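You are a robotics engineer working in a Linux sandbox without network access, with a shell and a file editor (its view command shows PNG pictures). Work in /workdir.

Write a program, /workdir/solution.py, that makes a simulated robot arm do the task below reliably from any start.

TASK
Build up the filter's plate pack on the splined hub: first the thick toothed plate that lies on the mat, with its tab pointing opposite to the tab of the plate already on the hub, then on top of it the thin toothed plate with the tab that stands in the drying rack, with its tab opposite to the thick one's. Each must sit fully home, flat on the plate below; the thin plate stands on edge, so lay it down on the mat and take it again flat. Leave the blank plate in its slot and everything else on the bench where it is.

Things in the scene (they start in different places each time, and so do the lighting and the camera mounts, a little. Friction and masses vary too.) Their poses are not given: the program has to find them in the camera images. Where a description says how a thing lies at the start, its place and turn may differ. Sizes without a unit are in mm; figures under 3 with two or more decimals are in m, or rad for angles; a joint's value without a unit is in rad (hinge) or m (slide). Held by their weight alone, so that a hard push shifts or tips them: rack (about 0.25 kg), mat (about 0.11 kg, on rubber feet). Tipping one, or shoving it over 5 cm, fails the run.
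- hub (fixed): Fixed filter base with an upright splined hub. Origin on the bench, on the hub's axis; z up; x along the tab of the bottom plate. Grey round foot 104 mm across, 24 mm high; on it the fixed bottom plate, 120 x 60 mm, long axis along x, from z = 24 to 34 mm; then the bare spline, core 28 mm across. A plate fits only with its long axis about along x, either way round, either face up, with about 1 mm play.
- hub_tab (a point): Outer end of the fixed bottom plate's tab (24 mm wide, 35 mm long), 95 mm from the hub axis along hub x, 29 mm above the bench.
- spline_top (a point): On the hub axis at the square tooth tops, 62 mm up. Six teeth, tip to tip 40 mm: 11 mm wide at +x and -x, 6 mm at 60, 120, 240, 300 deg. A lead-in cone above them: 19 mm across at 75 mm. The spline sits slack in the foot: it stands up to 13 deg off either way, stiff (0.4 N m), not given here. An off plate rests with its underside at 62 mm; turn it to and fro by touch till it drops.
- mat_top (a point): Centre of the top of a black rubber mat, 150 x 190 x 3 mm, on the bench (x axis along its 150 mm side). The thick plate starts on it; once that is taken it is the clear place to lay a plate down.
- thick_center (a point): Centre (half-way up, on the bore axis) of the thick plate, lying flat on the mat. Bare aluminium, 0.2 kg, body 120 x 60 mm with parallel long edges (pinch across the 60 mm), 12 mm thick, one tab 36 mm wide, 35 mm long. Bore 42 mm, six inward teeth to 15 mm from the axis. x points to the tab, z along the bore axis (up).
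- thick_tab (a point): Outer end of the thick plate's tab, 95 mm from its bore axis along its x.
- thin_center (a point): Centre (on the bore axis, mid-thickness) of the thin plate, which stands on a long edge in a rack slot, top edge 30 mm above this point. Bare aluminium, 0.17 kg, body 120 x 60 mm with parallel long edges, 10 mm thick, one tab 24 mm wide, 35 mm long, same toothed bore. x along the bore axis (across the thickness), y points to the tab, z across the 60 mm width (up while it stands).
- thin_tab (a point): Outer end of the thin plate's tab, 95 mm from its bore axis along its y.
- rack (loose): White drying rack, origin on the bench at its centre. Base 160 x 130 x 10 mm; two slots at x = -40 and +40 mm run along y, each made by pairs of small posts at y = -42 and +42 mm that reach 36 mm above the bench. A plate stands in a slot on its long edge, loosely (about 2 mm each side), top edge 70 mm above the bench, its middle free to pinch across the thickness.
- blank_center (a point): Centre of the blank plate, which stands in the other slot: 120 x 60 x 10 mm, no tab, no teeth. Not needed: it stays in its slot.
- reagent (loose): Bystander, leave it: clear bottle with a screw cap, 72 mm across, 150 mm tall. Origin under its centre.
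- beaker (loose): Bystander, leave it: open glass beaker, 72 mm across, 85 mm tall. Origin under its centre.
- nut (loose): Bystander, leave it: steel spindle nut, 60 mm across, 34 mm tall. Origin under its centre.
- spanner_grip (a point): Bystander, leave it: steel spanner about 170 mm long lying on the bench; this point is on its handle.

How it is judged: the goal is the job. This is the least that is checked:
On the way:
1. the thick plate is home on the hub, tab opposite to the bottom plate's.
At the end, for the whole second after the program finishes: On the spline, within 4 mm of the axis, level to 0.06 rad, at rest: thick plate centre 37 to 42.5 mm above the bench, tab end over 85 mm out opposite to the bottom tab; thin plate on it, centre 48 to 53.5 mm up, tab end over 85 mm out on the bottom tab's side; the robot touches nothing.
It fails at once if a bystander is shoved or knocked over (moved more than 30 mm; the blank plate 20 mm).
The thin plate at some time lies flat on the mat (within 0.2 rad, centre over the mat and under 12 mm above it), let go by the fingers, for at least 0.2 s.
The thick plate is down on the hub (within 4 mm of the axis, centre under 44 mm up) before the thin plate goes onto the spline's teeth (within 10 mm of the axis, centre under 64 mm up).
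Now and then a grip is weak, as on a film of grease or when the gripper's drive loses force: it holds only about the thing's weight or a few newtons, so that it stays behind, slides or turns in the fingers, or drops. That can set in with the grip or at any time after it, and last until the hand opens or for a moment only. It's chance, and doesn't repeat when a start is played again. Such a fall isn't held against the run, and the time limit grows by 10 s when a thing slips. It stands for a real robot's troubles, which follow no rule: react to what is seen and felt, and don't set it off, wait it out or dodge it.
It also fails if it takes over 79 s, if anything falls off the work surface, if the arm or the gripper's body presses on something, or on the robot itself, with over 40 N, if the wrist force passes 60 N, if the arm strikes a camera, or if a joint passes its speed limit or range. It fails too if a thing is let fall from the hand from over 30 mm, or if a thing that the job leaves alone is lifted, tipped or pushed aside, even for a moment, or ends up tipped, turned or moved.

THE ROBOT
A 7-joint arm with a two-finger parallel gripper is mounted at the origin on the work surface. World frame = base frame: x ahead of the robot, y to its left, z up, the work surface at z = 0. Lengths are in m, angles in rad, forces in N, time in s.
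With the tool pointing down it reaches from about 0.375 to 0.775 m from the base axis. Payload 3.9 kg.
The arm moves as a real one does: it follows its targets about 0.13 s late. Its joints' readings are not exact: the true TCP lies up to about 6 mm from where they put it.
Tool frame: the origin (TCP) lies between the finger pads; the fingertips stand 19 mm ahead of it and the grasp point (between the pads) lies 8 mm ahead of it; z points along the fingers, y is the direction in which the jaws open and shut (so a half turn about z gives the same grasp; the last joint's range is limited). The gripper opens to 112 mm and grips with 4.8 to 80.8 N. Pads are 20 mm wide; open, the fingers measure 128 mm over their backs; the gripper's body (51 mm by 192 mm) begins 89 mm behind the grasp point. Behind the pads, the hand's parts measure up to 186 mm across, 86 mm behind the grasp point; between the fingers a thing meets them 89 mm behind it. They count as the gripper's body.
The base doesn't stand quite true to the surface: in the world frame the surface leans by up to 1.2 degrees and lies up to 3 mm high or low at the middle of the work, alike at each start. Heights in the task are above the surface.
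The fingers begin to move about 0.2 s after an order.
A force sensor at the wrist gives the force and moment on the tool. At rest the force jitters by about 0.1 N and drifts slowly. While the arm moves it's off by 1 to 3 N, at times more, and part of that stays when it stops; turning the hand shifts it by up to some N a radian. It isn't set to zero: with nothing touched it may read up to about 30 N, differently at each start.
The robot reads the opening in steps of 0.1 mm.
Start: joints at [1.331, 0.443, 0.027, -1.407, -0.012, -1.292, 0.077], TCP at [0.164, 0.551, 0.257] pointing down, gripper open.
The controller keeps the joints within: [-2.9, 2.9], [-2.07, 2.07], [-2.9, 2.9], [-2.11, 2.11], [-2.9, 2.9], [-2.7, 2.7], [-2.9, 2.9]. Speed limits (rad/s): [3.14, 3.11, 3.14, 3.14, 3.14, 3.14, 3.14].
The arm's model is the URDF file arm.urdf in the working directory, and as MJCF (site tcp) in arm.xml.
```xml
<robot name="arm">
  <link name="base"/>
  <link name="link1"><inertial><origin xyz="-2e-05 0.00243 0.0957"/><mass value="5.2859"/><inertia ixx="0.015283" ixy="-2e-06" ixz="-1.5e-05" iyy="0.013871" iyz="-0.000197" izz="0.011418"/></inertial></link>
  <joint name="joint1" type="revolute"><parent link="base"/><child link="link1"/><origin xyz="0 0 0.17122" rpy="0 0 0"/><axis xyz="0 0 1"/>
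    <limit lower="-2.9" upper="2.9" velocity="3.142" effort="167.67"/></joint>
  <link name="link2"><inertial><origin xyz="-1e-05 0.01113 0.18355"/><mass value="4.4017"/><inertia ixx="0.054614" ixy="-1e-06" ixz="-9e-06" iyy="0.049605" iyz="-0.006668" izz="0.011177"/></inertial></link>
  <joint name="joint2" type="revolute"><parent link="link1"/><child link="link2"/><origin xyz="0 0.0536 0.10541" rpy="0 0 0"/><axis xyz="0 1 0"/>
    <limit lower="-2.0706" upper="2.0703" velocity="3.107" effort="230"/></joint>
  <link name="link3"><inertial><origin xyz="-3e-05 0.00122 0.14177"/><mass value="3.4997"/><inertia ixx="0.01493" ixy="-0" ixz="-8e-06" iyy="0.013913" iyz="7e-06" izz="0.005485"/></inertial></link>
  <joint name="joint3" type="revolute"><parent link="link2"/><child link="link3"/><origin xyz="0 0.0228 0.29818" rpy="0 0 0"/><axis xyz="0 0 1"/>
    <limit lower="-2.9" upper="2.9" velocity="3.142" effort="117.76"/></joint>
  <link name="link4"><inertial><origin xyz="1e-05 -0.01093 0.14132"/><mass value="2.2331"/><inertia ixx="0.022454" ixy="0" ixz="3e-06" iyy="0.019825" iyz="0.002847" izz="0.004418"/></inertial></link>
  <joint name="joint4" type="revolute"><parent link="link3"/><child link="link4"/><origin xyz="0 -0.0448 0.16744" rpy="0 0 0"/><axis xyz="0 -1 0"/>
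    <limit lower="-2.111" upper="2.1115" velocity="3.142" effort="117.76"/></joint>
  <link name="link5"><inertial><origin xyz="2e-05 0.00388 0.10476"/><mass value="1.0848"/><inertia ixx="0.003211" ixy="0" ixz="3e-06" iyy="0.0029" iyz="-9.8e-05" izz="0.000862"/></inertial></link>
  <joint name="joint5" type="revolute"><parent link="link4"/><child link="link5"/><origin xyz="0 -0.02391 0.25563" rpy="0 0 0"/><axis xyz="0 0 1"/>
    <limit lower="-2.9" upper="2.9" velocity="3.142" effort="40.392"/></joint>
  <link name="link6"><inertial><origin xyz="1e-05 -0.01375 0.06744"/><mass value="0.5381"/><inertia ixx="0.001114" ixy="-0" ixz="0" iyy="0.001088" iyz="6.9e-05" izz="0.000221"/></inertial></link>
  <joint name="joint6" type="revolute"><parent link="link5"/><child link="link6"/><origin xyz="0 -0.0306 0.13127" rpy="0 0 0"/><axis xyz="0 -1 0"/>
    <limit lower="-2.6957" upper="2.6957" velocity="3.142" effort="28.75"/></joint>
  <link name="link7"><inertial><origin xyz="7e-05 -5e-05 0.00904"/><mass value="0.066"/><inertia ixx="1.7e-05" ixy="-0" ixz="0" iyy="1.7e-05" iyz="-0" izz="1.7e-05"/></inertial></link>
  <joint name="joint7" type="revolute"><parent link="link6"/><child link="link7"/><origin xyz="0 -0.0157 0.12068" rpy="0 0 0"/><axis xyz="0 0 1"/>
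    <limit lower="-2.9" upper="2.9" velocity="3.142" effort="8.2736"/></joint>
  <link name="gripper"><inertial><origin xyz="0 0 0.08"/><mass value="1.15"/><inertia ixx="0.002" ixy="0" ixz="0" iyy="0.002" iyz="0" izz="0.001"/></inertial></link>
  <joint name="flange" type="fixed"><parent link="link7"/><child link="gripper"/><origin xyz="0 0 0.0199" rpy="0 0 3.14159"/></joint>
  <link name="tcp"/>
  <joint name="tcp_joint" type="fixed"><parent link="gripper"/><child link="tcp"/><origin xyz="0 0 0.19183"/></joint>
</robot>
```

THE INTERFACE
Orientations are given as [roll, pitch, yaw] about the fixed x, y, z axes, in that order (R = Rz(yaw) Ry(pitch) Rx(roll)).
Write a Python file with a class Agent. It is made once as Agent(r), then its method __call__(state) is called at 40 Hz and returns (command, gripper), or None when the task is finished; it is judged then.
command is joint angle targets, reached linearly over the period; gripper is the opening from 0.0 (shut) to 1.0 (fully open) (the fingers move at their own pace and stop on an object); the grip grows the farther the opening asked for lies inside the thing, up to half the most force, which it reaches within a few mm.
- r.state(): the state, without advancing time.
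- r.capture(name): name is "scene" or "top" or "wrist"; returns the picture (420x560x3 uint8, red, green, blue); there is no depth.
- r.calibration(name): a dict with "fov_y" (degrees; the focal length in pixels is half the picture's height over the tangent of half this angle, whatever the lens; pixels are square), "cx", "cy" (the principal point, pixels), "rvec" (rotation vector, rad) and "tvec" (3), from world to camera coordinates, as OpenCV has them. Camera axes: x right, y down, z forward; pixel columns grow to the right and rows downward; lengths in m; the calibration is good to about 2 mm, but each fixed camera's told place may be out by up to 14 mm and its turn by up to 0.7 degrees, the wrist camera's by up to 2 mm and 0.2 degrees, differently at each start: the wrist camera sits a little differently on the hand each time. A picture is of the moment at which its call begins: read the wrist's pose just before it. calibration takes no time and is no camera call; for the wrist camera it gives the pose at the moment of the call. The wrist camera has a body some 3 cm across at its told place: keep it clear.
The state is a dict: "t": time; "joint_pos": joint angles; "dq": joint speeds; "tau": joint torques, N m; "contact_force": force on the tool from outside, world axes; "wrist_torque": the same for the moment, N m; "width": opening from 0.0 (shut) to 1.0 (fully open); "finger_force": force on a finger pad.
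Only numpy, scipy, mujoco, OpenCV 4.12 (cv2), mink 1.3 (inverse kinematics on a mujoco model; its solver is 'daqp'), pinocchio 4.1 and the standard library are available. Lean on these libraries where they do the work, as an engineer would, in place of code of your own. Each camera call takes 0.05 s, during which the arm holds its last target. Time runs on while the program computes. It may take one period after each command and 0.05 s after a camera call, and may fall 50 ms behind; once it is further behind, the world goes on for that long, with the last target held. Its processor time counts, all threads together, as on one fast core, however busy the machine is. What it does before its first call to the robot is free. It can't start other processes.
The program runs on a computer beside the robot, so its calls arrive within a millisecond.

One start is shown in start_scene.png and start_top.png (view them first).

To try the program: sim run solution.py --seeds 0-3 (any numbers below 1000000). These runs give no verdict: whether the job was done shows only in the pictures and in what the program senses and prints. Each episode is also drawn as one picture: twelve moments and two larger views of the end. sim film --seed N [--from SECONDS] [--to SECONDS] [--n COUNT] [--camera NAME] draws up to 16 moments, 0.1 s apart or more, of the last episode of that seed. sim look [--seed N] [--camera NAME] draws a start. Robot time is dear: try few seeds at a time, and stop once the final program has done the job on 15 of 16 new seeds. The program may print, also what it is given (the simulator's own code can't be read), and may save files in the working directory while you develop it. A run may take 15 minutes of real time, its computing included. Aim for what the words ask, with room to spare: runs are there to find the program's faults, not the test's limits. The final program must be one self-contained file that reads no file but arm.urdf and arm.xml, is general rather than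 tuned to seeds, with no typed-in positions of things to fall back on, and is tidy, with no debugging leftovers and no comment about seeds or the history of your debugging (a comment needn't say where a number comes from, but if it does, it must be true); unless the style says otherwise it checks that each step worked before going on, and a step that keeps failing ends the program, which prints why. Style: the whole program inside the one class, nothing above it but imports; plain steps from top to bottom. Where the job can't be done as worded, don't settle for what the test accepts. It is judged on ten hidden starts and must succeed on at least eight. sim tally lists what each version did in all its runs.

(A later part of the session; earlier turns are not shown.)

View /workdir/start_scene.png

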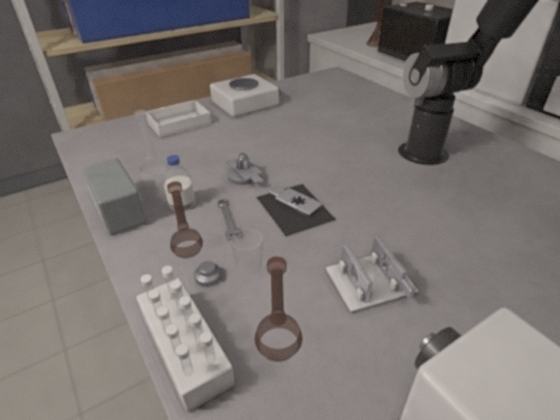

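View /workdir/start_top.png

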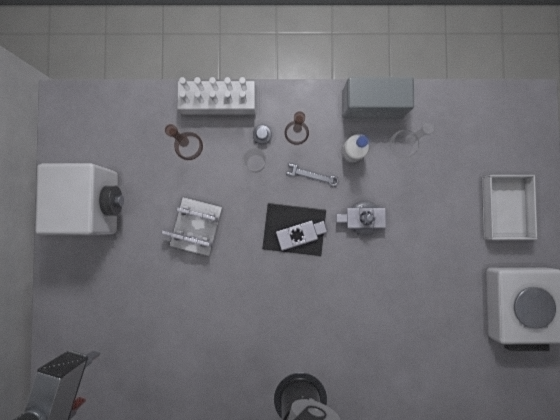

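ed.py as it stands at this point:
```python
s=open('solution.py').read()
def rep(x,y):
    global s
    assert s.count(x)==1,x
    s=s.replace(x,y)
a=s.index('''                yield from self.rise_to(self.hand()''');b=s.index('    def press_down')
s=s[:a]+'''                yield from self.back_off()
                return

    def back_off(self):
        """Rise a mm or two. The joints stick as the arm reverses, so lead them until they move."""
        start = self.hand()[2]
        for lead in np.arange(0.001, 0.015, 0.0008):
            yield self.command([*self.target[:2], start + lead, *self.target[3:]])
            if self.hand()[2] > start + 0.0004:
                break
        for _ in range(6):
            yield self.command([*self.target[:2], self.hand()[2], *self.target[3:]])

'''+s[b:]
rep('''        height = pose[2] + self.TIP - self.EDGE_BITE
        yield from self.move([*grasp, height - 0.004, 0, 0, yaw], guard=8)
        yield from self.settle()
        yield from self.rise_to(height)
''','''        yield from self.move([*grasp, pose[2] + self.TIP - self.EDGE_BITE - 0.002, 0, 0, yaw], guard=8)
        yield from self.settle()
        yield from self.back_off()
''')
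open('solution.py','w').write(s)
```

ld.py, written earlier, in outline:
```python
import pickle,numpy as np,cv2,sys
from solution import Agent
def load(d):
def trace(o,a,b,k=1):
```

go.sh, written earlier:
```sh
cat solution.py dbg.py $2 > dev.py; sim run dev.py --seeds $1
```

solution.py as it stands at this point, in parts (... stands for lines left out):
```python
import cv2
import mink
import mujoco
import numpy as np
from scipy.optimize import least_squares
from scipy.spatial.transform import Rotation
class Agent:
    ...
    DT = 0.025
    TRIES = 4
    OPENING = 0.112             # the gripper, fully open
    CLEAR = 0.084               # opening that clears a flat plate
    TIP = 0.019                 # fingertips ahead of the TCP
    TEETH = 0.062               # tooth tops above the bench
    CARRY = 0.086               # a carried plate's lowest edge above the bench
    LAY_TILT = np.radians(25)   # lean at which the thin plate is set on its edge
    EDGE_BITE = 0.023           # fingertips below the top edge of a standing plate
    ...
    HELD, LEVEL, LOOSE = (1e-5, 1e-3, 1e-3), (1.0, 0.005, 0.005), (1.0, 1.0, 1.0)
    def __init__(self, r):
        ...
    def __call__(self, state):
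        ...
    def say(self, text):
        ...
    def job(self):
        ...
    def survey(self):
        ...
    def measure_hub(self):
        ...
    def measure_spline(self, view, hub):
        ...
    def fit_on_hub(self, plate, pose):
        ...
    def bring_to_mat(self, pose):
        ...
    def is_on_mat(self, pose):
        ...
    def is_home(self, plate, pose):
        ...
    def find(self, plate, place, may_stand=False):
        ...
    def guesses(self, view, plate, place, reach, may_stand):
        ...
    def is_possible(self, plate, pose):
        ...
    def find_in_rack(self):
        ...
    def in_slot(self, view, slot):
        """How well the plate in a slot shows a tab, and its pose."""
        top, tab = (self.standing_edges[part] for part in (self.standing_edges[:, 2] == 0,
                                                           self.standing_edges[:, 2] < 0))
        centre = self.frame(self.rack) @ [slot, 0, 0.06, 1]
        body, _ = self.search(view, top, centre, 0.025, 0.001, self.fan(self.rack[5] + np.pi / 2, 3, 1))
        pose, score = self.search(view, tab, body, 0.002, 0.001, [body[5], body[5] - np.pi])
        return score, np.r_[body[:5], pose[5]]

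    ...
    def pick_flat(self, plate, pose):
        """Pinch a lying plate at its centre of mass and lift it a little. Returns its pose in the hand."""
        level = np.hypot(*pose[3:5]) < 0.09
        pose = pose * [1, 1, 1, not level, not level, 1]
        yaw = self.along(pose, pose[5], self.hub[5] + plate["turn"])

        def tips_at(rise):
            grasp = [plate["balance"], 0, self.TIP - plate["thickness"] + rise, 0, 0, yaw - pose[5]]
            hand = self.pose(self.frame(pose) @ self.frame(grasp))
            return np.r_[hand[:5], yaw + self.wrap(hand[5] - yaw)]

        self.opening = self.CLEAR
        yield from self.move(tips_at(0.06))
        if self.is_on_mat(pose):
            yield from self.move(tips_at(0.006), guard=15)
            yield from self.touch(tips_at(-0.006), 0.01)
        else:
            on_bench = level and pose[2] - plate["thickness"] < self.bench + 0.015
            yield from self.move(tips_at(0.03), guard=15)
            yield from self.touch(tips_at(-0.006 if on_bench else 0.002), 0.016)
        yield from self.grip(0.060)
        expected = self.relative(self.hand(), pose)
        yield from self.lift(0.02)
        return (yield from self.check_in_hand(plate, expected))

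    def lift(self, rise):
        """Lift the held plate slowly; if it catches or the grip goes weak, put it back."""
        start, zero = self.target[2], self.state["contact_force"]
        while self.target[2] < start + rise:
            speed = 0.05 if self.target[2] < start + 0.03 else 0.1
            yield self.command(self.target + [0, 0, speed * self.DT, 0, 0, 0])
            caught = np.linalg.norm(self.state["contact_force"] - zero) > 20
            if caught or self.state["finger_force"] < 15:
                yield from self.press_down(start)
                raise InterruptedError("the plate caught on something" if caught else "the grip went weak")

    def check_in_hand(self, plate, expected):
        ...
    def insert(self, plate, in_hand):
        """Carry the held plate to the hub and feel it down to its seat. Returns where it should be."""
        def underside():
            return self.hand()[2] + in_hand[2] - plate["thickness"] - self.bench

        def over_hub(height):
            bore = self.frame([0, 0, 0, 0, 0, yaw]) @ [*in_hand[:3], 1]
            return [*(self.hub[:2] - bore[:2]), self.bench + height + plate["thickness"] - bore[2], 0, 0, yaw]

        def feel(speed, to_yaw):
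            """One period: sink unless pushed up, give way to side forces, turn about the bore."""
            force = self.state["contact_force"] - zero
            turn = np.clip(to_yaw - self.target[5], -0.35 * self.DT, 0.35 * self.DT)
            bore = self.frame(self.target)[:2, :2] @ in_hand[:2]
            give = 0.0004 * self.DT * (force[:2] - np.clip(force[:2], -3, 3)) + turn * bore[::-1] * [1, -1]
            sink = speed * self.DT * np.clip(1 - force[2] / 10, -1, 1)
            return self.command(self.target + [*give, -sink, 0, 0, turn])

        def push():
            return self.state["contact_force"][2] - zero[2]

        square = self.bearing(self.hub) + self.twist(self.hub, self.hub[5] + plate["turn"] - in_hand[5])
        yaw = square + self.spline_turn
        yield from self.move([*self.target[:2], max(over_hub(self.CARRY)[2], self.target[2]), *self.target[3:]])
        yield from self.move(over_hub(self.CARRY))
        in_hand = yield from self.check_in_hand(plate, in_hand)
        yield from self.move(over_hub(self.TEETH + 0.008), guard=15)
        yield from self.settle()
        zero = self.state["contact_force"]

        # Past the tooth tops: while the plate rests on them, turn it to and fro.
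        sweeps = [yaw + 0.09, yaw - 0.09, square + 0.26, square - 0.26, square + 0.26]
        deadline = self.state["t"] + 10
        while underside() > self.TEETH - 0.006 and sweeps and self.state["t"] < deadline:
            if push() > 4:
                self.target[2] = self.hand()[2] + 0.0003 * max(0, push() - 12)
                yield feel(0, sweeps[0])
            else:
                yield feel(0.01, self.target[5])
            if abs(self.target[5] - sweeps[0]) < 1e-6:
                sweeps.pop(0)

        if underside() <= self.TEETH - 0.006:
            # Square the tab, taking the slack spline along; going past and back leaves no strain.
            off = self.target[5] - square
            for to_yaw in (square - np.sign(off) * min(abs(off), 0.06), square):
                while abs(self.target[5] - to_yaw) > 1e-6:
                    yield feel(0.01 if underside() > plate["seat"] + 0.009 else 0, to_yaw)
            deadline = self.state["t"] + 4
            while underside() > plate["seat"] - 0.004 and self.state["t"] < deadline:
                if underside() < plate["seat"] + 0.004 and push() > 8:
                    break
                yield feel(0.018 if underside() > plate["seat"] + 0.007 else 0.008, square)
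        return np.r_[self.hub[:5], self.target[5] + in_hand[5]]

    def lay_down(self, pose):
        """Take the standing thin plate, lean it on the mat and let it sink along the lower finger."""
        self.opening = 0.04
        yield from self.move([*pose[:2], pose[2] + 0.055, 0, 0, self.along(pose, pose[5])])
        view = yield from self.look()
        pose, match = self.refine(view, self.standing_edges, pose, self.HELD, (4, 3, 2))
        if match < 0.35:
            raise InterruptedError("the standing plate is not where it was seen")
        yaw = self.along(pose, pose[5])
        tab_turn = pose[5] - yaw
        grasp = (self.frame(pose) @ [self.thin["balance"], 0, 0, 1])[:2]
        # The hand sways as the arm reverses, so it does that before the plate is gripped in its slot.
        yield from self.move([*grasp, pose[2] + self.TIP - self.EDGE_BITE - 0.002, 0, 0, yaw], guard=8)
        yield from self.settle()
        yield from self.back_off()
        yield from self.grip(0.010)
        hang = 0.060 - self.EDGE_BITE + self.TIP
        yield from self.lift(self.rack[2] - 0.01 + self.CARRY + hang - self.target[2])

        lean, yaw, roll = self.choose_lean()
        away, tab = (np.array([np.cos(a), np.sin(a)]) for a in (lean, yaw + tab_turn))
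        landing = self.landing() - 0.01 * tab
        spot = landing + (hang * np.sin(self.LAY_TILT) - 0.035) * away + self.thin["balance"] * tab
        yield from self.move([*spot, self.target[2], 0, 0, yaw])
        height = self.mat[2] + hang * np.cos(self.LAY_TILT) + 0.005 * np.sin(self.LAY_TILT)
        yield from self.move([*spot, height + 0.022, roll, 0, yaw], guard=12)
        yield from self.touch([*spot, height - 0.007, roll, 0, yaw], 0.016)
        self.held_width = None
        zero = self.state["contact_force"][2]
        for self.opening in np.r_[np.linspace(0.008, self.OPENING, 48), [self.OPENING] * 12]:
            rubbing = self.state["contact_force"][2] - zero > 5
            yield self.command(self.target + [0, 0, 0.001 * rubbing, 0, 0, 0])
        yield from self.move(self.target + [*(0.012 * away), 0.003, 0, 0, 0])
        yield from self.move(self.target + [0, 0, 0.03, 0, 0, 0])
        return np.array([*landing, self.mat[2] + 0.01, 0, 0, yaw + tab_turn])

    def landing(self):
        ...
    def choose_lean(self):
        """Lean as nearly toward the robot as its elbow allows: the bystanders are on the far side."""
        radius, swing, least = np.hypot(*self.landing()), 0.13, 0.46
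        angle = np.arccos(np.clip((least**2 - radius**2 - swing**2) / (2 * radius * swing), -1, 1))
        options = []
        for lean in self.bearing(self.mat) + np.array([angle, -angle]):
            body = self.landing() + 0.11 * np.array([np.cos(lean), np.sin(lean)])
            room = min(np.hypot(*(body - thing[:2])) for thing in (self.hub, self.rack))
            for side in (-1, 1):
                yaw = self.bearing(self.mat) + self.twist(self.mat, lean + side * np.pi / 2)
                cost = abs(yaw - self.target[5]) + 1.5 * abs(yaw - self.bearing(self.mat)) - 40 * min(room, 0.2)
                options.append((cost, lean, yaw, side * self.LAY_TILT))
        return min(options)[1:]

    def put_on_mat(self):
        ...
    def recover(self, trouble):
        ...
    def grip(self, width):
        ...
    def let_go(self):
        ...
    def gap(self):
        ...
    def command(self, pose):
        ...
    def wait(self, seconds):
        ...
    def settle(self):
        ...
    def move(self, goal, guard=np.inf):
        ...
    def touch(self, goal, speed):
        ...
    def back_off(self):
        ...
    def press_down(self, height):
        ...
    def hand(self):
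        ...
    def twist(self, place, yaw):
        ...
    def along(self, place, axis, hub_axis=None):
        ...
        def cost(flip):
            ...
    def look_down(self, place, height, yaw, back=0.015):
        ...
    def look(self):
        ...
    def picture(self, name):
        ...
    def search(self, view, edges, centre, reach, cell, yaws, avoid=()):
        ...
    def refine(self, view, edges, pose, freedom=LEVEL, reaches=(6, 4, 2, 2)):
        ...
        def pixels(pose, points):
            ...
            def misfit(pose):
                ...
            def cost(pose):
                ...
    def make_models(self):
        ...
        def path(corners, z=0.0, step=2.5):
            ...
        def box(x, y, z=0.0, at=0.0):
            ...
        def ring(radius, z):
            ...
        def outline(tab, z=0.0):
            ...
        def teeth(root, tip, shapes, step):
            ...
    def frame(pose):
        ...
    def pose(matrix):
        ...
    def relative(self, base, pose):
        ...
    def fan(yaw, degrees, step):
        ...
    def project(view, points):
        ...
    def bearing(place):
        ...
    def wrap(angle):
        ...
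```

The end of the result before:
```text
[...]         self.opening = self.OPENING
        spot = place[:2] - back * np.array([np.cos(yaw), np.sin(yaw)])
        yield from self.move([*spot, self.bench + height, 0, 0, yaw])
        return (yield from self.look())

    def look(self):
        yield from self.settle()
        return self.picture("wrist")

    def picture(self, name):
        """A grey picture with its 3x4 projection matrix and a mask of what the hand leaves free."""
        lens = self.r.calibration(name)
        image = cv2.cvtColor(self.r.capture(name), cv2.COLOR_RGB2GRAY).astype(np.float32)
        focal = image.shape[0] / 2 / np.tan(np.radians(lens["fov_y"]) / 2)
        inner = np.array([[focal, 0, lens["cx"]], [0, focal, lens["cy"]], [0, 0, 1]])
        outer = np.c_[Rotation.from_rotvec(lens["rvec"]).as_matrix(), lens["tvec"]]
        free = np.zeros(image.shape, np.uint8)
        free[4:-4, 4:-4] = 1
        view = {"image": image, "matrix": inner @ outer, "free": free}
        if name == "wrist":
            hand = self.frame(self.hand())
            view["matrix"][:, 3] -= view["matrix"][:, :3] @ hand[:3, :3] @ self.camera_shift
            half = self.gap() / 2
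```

```bash
cd /workdir; cat > ed.py <<'E'
s=open('solution.py').read()
def rep(x,y):
    global s
    assert s.count(x)==1,x
    s=s.replace(x,y)
rep('''        yield from self.lift(0.02)
''','''        yield from self.lift(self.bench + self.CARRY + self.TIP + 0.09 * np.hypot(*pose[3:5]))
''')
rep('and lift it a little. Returns','and lift it. Returns')
rep('def lift(self, rise):','def lift(self, height):')
rep('while self.target[2] < start + rise:','while self.target[2] < height:')
rep('self.CARRY + hang - self.target[2])','self.CARRY + hang)')
rep('''        yield from self.move([*self.target[:2], max(over_hub(self.CARRY)[2], self.target[2]), *self.target[3:]])
''','')
rep('''        for self.opening in np.r_[np.linspace(0.008, self.OPENING, 48), [self.OPENING] * 12]:
''','''        for step in range(60):
            self.opening = min(0.008 + 0.0022 * step, self.OPENING)
''')
rep('''                cost = abs(yaw - self.target[5]) + 1.5 * abs(yaw - self.bearing(self.mat)) - 40 * min(room, 0.2)
                options.append((cost, lean''','''                turning = abs(yaw - self.target[5]) + 1.5 * abs(self.twist(self.mat, yaw))
                options.append((turning - 40 * min(room, 0.2), lean''')
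rep('''        top, tab = (self.standing_edges[part] for part in (self.standing_edges[:, 2] == 0,
                                                           self.standing_edges[:, 2] < 0))
''','''        on_top = self.standing_edges[:, 2] == 0
        top, tab = self.standing_edges[on_top], self.standing_edges[~on_top]
''')
open('solution.py','w').write(s)
E
python ed.py; cat > marg.py <<'E'
from ld import *
import glob
for d in sorted(glob.glob('d/r_*')):
    d=d[4:];o=load(d)
    for t,v,h in o['view']: v['image']=v['image'].astype(np.float32)
    F=[f for f in o['fit'] if len(f[1])==192]
    if not F or d=='12848506': continue
    i,_,r,_=F[0];A.rack=r*[1,1,1,0,0,1];print(d,[round(A.in_slot(o['view'][i][1],k)[0],2) for k in(-.04,.04)])
E
python marg.py; sim run solution.py --seeds 100-107
```

```text
10835342 [0.03, 0.46]
11067135 [0.39, 0.06]
11592351 [0.51, 0.03]
12672280 [0.5, 0.04]
1307943 [0.07, 0.46]
14728756 [0.49, 0.03]
2261067 [0.05, 0.48]
3177468 [0.44, 0.07]
3312922 [0.08, 0.43]
3995948 [0.03, 0.45]
7077627 [0.36, 0.07]
711700 [0.33, 0.03]
seed 100: ran (46.9 s, 0.2 s of it while the program computed)
  peaks (forces smoothed over 0.04 s; joint_speed as a share of its limit): {'wrist_N': 14.05, 'joint_speed': 0.68}
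  printed:
      4.9 s  hub found; the spline stands +11 deg off
     19.1 s  the thick plate is home
     33.6 s  the thin plate lies flat on the mat
     45.5 s  the thin plate is home
     45.5 s  the pack is built
seed 101: ran (50.61 s, 0.18 s of it while the program computed)
  peaks (forces smoothed over 0.04 s; joint_speed as a share of its limit): {'wrist_N': 12.49, 'joint_speed': 0.68}
  printed:
      3.3 s  hub found; the spline stands +6 deg off
     17.1 s  the thick plate is home
     31.8 s  the thin plate lies flat on the mat
     35.6 s  the grip went weak; taking it again
     49.3 s  the thin plate is home
     49.3 s  the pack is built
seed 102: ran (44.93 s, 0.18 s of it while the program computed)
  peaks (forces smoothed over 0.04 s; joint_speed as a share of its limit): {'wrist_N': 15.3, 'joint_speed': 0.68}
  printed:
      4.6 s  hub found; the spline stands +10 deg off
     18.1 s  the thick plate is home
     32.5 s  the thin plate lies flat on the mat
     43.6 s  the thin plate is home
     43.6 s  the pack is built
seed 103: ran (43.55 s, 0.2 s of it while the program computed)
  peaks (forces smoothed over 0.04 s; joint_speed as a share of its limit): {'wrist_N': 12.24, 'joint_speed': 0.68}
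  printed:
      3.7 s  hub found; the spline stands +1 deg off
     16.6 s  the thick plate is home
     31.2 s  the thin plate lies flat on the mat
     42.2 s  the thin plate is home
     42.2 s  the pack is built
seed 104: ran (45.67 s, 0.14 s of it while the program computed)
  peaks (forces smoothed over 0.04 s; joint_speed as a share of its limit): {'wrist_N': 13.74, 'joint_speed': 0.68}
  printed:
      4.7 s  hub found; the spline stands +3 deg off
     18.0 s  the thick plate is home
     33.1 s  the thin plate lies flat on the mat
     44.3 s  the thin plate is home
     44.3 s  the pack is built
seed 105: ran (47.61 s, 0.18 s of it while the program computed)
  peaks (forces smoothed over 0.04 s; joint_speed as a share of its limit): {'wrist_N': 17.28, 'joint_speed': 0.68}
  printed:
      4.8 s  hub found; the spline stands -6 deg off
     19.1 s  the thick plate is home
     34.5 s  the thin plate lies flat on the mat
     46.3 s  the thin plate is home
     46.3 s  the pack is built
seed 106: ran (43.86 s, 0.26 s of it while the program computed)
  peaks (forces smoothed over 0.04 s; joint_speed as a share of its limit): {'wrist_N': 12.43, 'joint_speed': 0.68}
  printed:
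      3.5 s  hub found; the spline stands +7 deg off
     16.8 s  the thick plate is home
     31.1 s  the thin plate lies flat on the mat
     42.5 s  the thin plate is home
     42.5 s  the pack is built
seed 107: ran (50.72 s, 0.22 s of it while the program computed)
  peaks (forces smoothed over 0.04 s; joint_speed as a share of its limit): {'wrist_N': 9.35, 'joint_speed': 0.68}
  printed:
      4.7 s  hub found; the spline stands +4 deg off
     18.6 s  the thick plate is home
     24.6 s  the grip went weak; taking it again
     37.6 s  the thin plate lies flat on the mat
     49.4 s  the thin plate is home
     49.4 s  the pack is built
seed 100 drawn, picture: /workdir/pics/film_37_100.png
seed 101 drawn, picture: /workdir/pics/film_37_101.png
seed 102 drawn, picture: /workdir/pics/film_37_102.png
seed 103 drawn, picture: /workdir/pics/film_37_103.png
seed 104 drawn, picture: /workdir/pics/film_37_104.png
seed 105 drawn, picture: /workdir/pics/film_37_105.png
seed 106 drawn, picture: /workdir/pics/film_37_106.png
seed 107 drawn, picture: /workdir/pics/film_37_107.png
8 run
```

```bash
cd /workdir; sim run solution.py --seeds 108-115; python - <<'E'
import cv2,numpy as np,glob
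for n,(a,b) in enumerate(((100,108),(108,116))):
    im=[cv2.resize(cv2.imread(glob.glob(f'pics/film_*_{s}.png')[0])[675:],None,fx=.8,fy=.8,interpolation=cv2.INTER_AREA) for s in range(a,b)]
    cv2.imwrite(f'm{n}.png',np.vstack([np.hstack(im[k:k+2]) for k in range(0,8,2)]))
E
```

View /workdir/m0.png

View /workdir/m1.png

```text
seed 108: ran (47.07 s, 0.22 s of it while the program computed)
  peaks (forces smoothed over 0.04 s; joint_speed as a share of its limit): {'wrist_N': 20.18, 'joint_speed': 0.68}
  printed:
      4.8 s  hub found; the spline stands +10 deg off
     19.3 s  the thick plate is home
     33.9 s  the thin plate lies flat on the mat
     45.7 s  the thin plate is home
     45.7 s  the pack is built
seed 109: ran (44.65 s, 0.2 s of it while the program computed)
  peaks (forces smoothed over 0.04 s; joint_speed as a share of its limit): {'wrist_N': 10.87, 'joint_speed': 0.68}
  printed:
      3.7 s  hub found; the spline stands -4 deg off
     17.0 s  the thick plate is home
     31.8 s  the thin plate lies flat on the mat
     43.3 s  the thin plate is home
     43.3 s  the pack is built
seed 110: ran (45.61 s, 0.21 s of it while the program computed)
  peaks (forces smoothed over 0.04 s; joint_speed as a share of its limit): {'wrist_N': 13.61, 'joint_speed': 0.69}
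  printed:
      3.4 s  hub found; the spline stands -8 deg off
     17.7 s  the thick plate is home
     32.4 s  the thin plate lies flat on the mat
     44.3 s  the thin plate is home
     44.3 s  the pack is built
seed 111: ran (46.52 s, 0.22 s of it while the program computed)
  peaks (forces smoothed over 0.04 s; joint_speed as a share of its limit): {'wrist_N': 11.74, 'joint_speed': 0.69}
  printed:
      4.8 s  hub found; the spline stands -7 deg off
     19.1 s  the thick plate is home
     33.8 s  the thin plate lies flat on the mat
     45.2 s  the thin plate is home
     45.2 s  the pack is built
seed 112: ran (45.09 s, 0.19 s of it while the program computed)
  peaks (forces smoothed over 0.04 s; joint_speed as a share of its limit): {'wrist_N': 13.39, 'joint_speed': 0.68}
  printed:
      4.5 s  hub found; the spline stands +1 deg off
     17.8 s  the thick plate is home
     32.6 s  the thin plate lies flat on the mat
     43.7 s  the thin plate is home
     43.7 s  the pack is built
seed 113: ran (45.95 s, 0.2 s of it while the program computed)
  peaks (forces smoothed over 0.04 s; joint_speed as a share of its limit): {'wrist_N': 18.92, 'joint_speed': 0.68}
  printed:
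      4.7 s  hub found; the spline stands -7 deg off
     18.6 s  the thick plate is home
     33.0 s  the thin plate lies flat on the mat
     44.6 s  the thin plate is home
     44.6 s  the pack is built
seed 114: ran (44.36 s, 0.18 s of it while the program computed)
  peaks (forces smoothed over 0.04 s; joint_speed as a share of its limit): {'wrist_N': 12.86, 'joint_speed': 0.68}
  printed:
      3.5 s  hub found; the spline stands -1 deg off
     16.7 s  the thick plate is home
     31.8 s  the thin plate lies flat on the mat
     43.0 s  the thin plate is home
     43.0 s  the pack is built
seed 115: ran (43.34 s, 0.19 s of it while the program computed)
  peaks (forces smoothed over 0.04 s; joint_speed as a share of its limit): {'wrist_N': 21.13, 'joint_speed': 0.68}
  printed:
      3.4 s  hub found; the spline stands +3 deg off
     16.0 s  the thick plate is home
     30.9 s  the thin plate lies flat on the mat
     42.0 s  the thin plate is home
     42.0 s  the pack is built
seed 108 drawn, picture: /workdir/pics/film_45_108.png
seed 109 drawn, picture: /workdir/pics/film_45_109.png
seed 110 drawn, picture: /workdir/pics/film_45_110.png
seed 111 drawn, picture: /workdir/pics/film_45_111.png
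seed 112 drawn, picture: /workdir/pics/film_45_112.png
seed 113 drawn, picture: /workdir/pics/film_45_113.png
seed 114 drawn, picture: /workdir/pics/film_45_114.png
seed 115 drawn, picture: /workdir/pics/film_45_115.png
8 run
```

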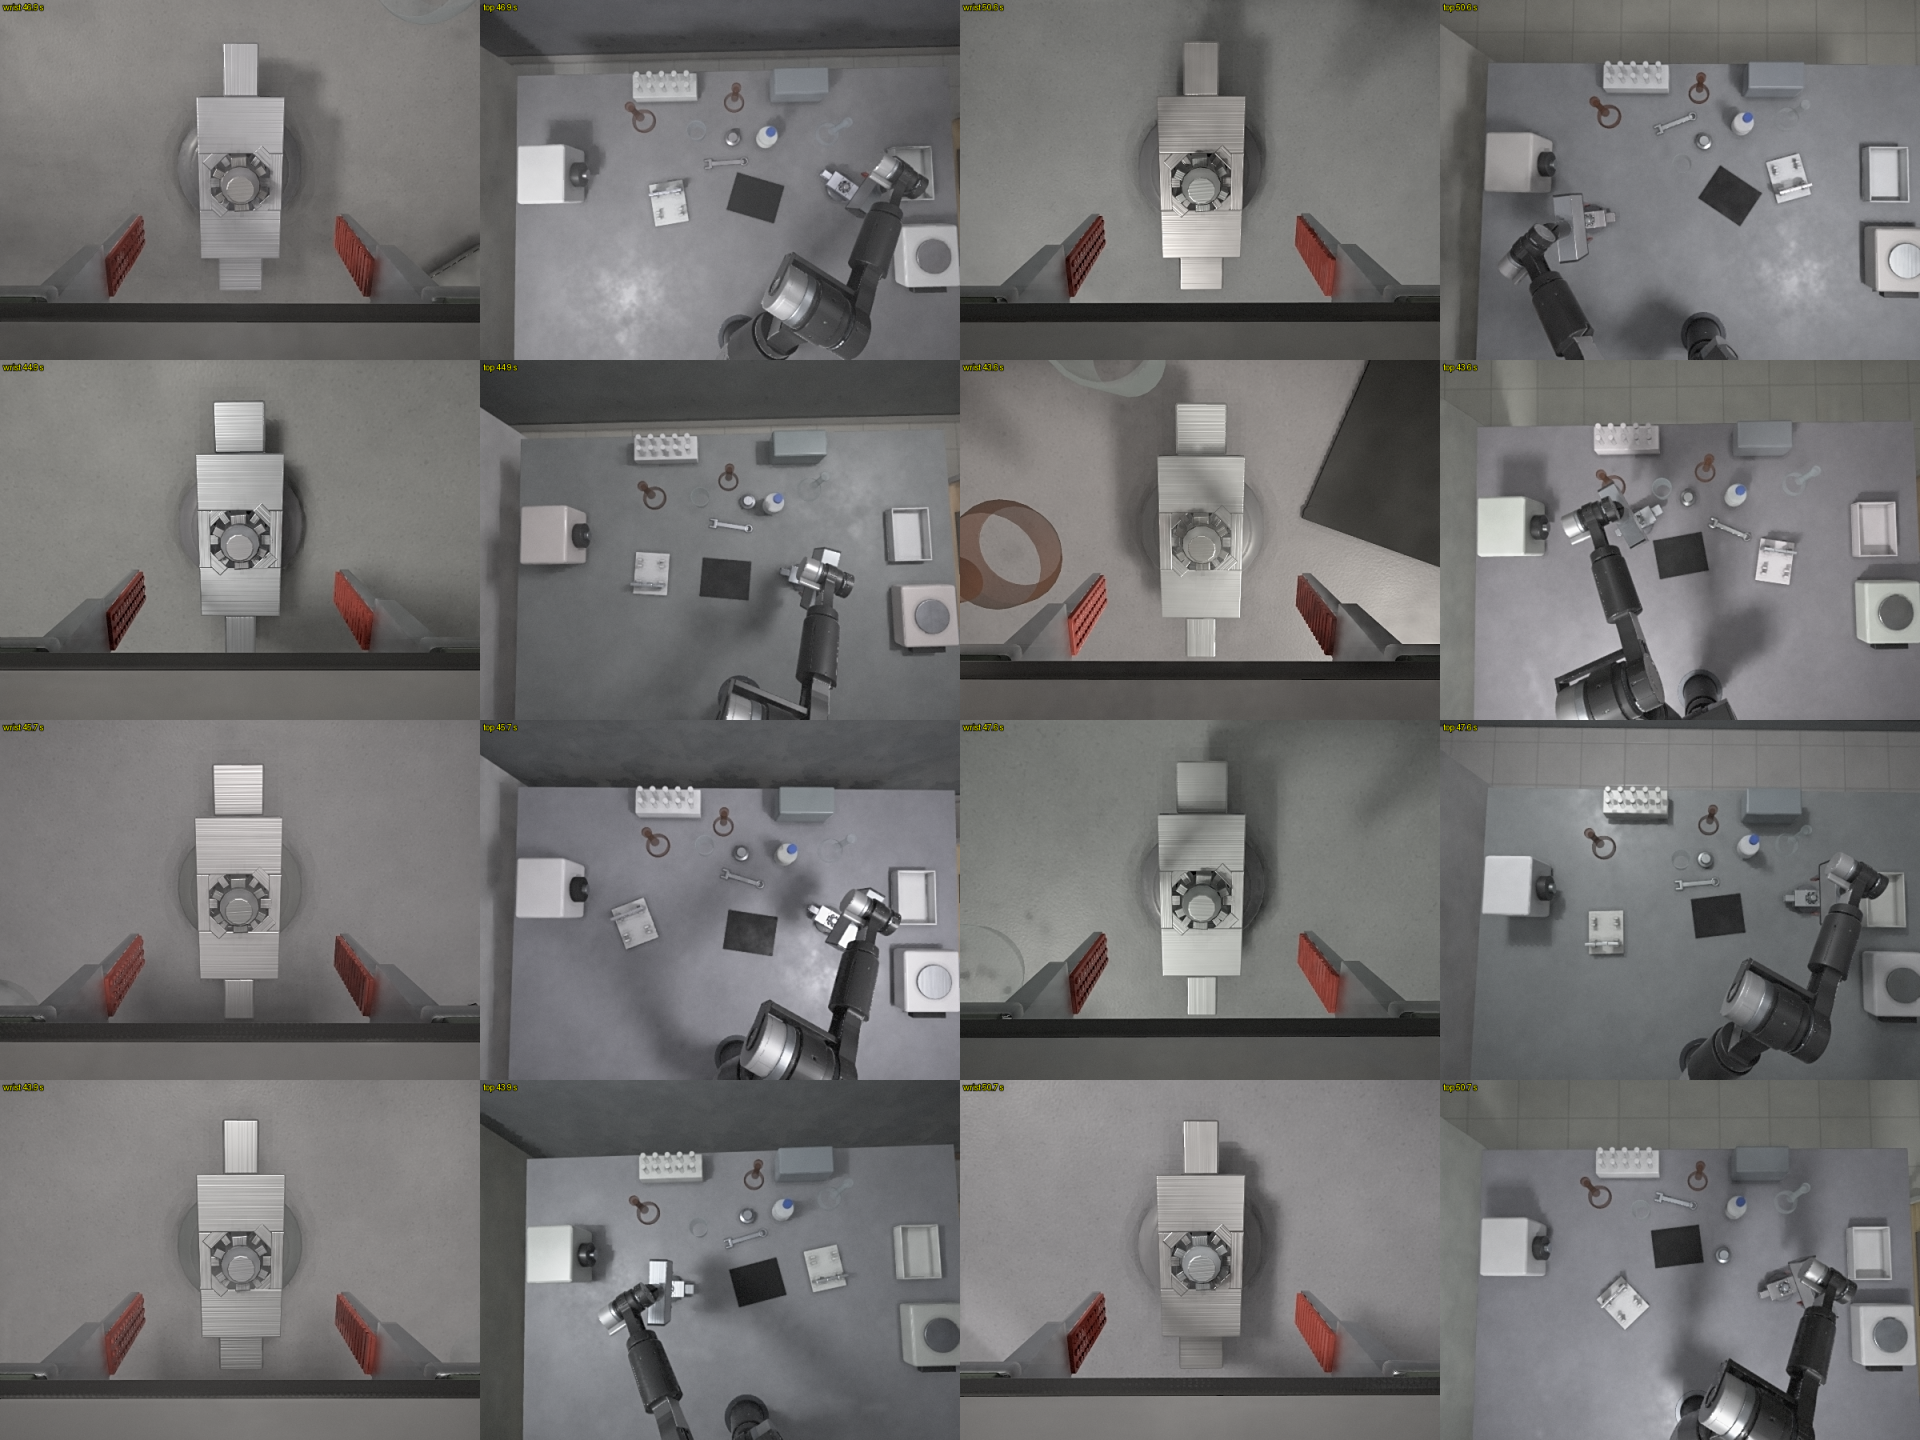

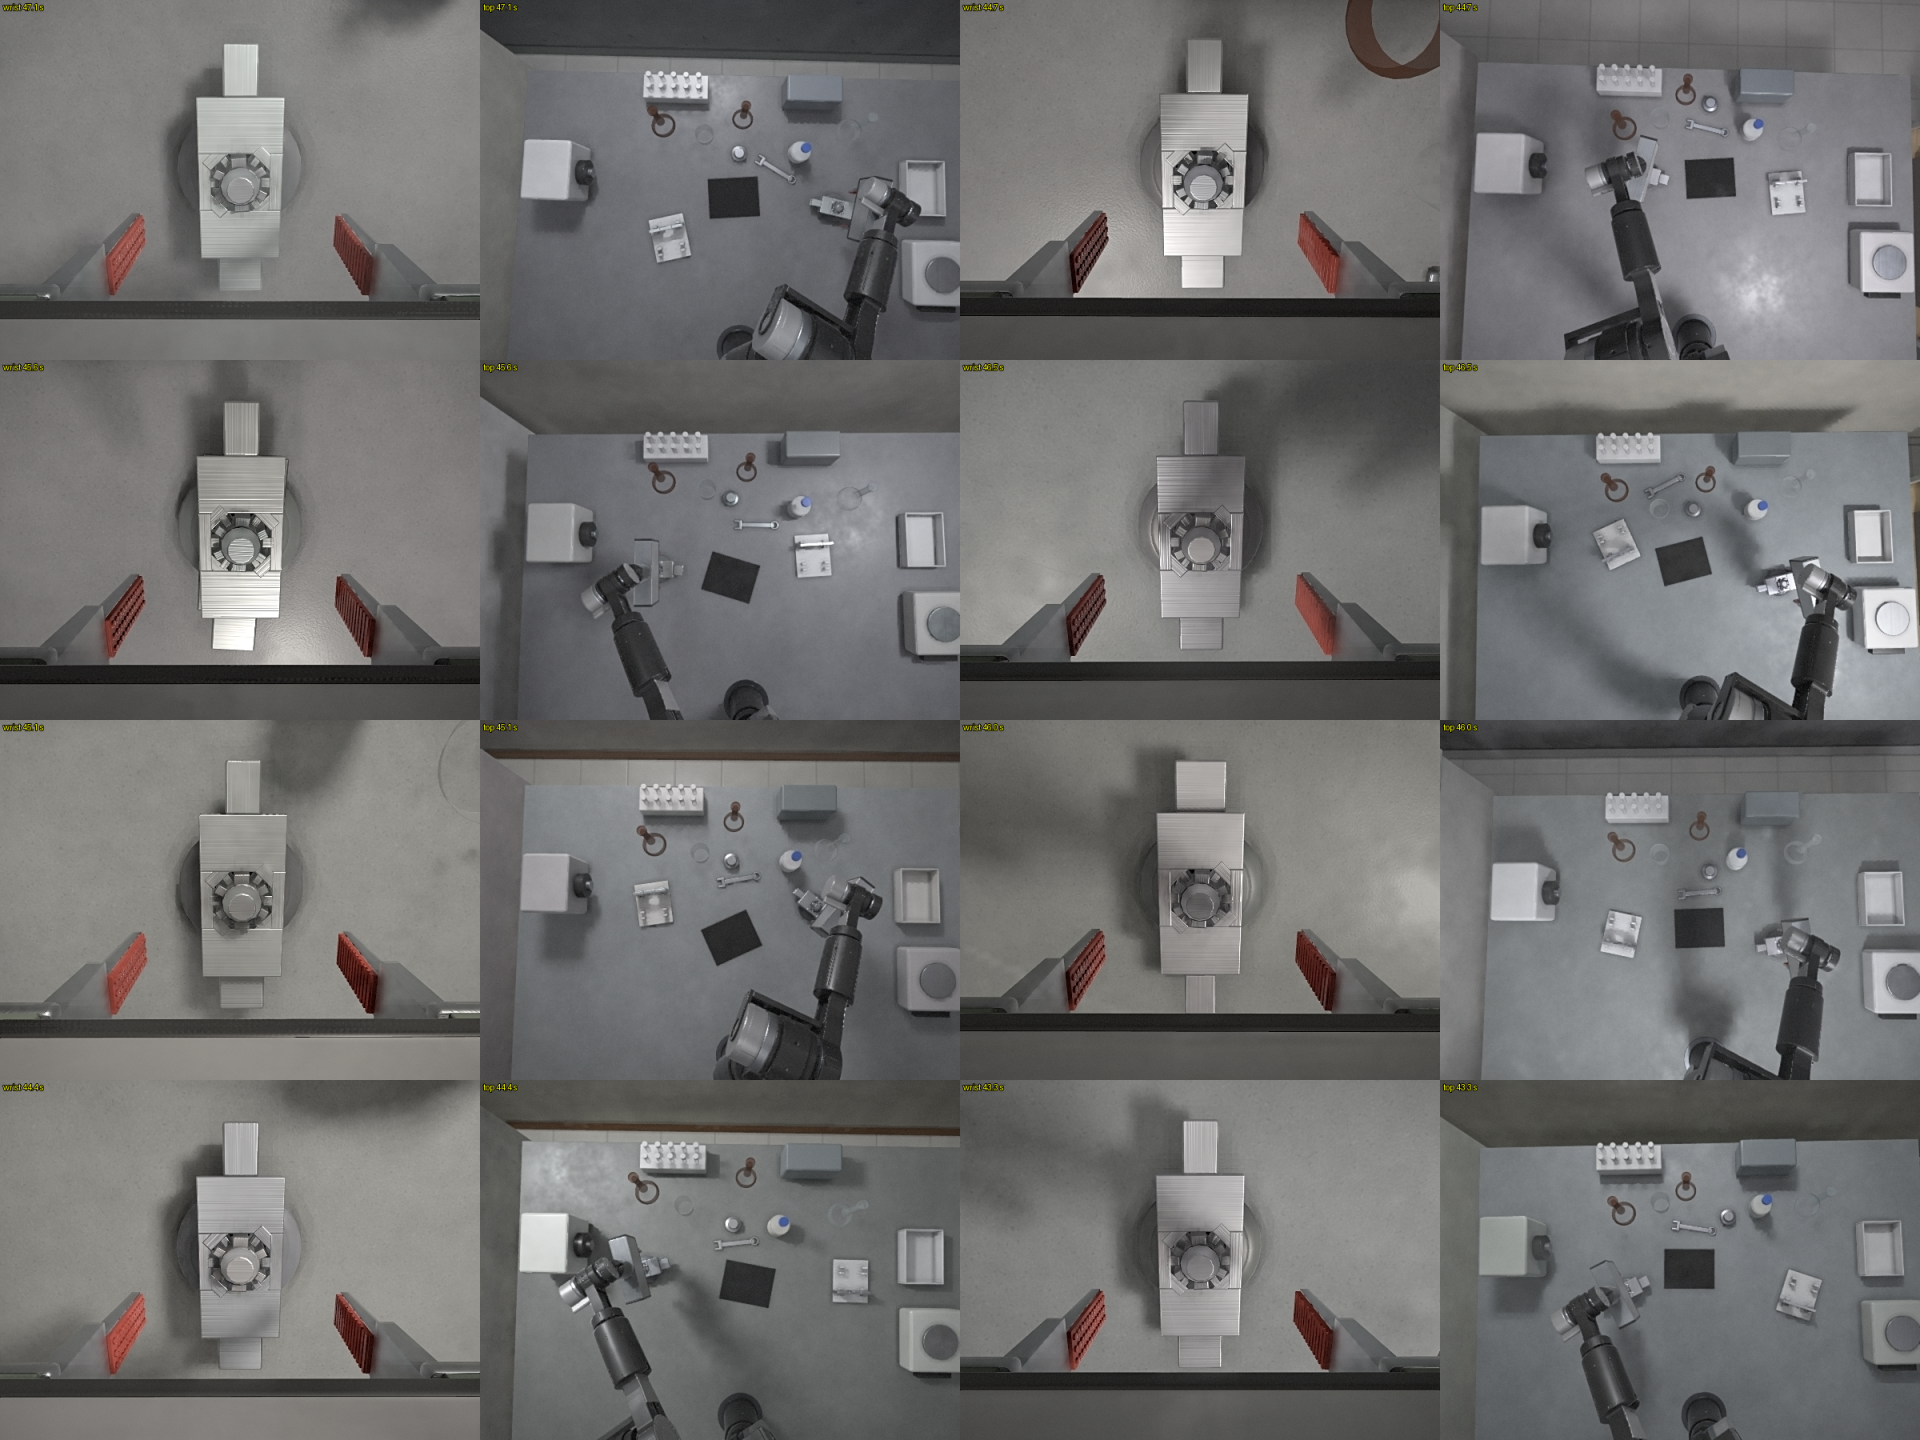

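```bash
cd /workdir; sim tally; mkdir -p dev; mv d p0.py p1.py vis0.py t1.py sh.py ed.py dbg.py dev.py go.sh ld.py inj*.py matchk.py marg.py m*.png dev/; rm -rf __pycache__; ls; grep -n -i -E "seed|debug|open\(" solution.py
```

```text
versions 1-3: 6 runs
version 4, dev.py: 3 runs, on seeds 4,8,18; peak wrist force 18 N, highest fall 0 mm, largest shift of a thing to be left alone 22 mm
version 5, dev.py: 6 runs, on seeds 20-25; peak wrist force 19 N, highest fall 58 mm, largest shift of a thing to be left alone 35 mm
version 6, dev.py: 1 runs, on seeds 25; peak wrist force 28 N, highest fall 0 mm, largest shift of a thing to be left alone 21 mm
version 7, dev.py: 1 runs, on seeds 20; peak wrist force 14 N, highest fall 2 mm, largest shift of a thing to be left alone 4 mm
version 8, dev.py: 1 runs, on seeds 21; peak wrist force 62 N, highest fall 8 mm, largest shift of a thing to be left alone 8 mm
version 9, dev.py: 4 runs, on seeds 26-29; peak wrist force 15 N, highest fall 0 mm, largest shift of a thing to be left alone 18 mm
version 10, dev.py: 1 runs, on seeds 23; peak wrist force 20 N, highest fall 0 mm, largest shift of a thing to be left alone 2 mm
version 11, dev.py: 2 runs, on seeds 26-27; peak wrist force 14 N, highest fall 0 mm, largest shift of a thing to be left alone 2 mm
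version 12, dev.py: 2 runs, on seeds 27,29; peak wrist force 16 N, highest fall 0 mm, largest shift of a thing to be left alone 2 mm
version 13, dev.py: 1 runs, on seeds 23; peak wrist force 20 N, highest fall 0 mm, largest shift of a thing to be left alone 0 mm
version 14, dev.py: 1 runs, on seeds 22; peak wrist force 15 N, highest fall 2 mm, largest shift of a thing to be left alone 1 mm
version 15, solution.py as it stands: 16 runs, on seeds 100-115; peak wrist force 21 N, highest fall 1 mm, largest shift of a thing to be left alone 3 mm
arm.urdf
arm.xml
dev
pics
solution.py
start_scene.png
start_top.png
```

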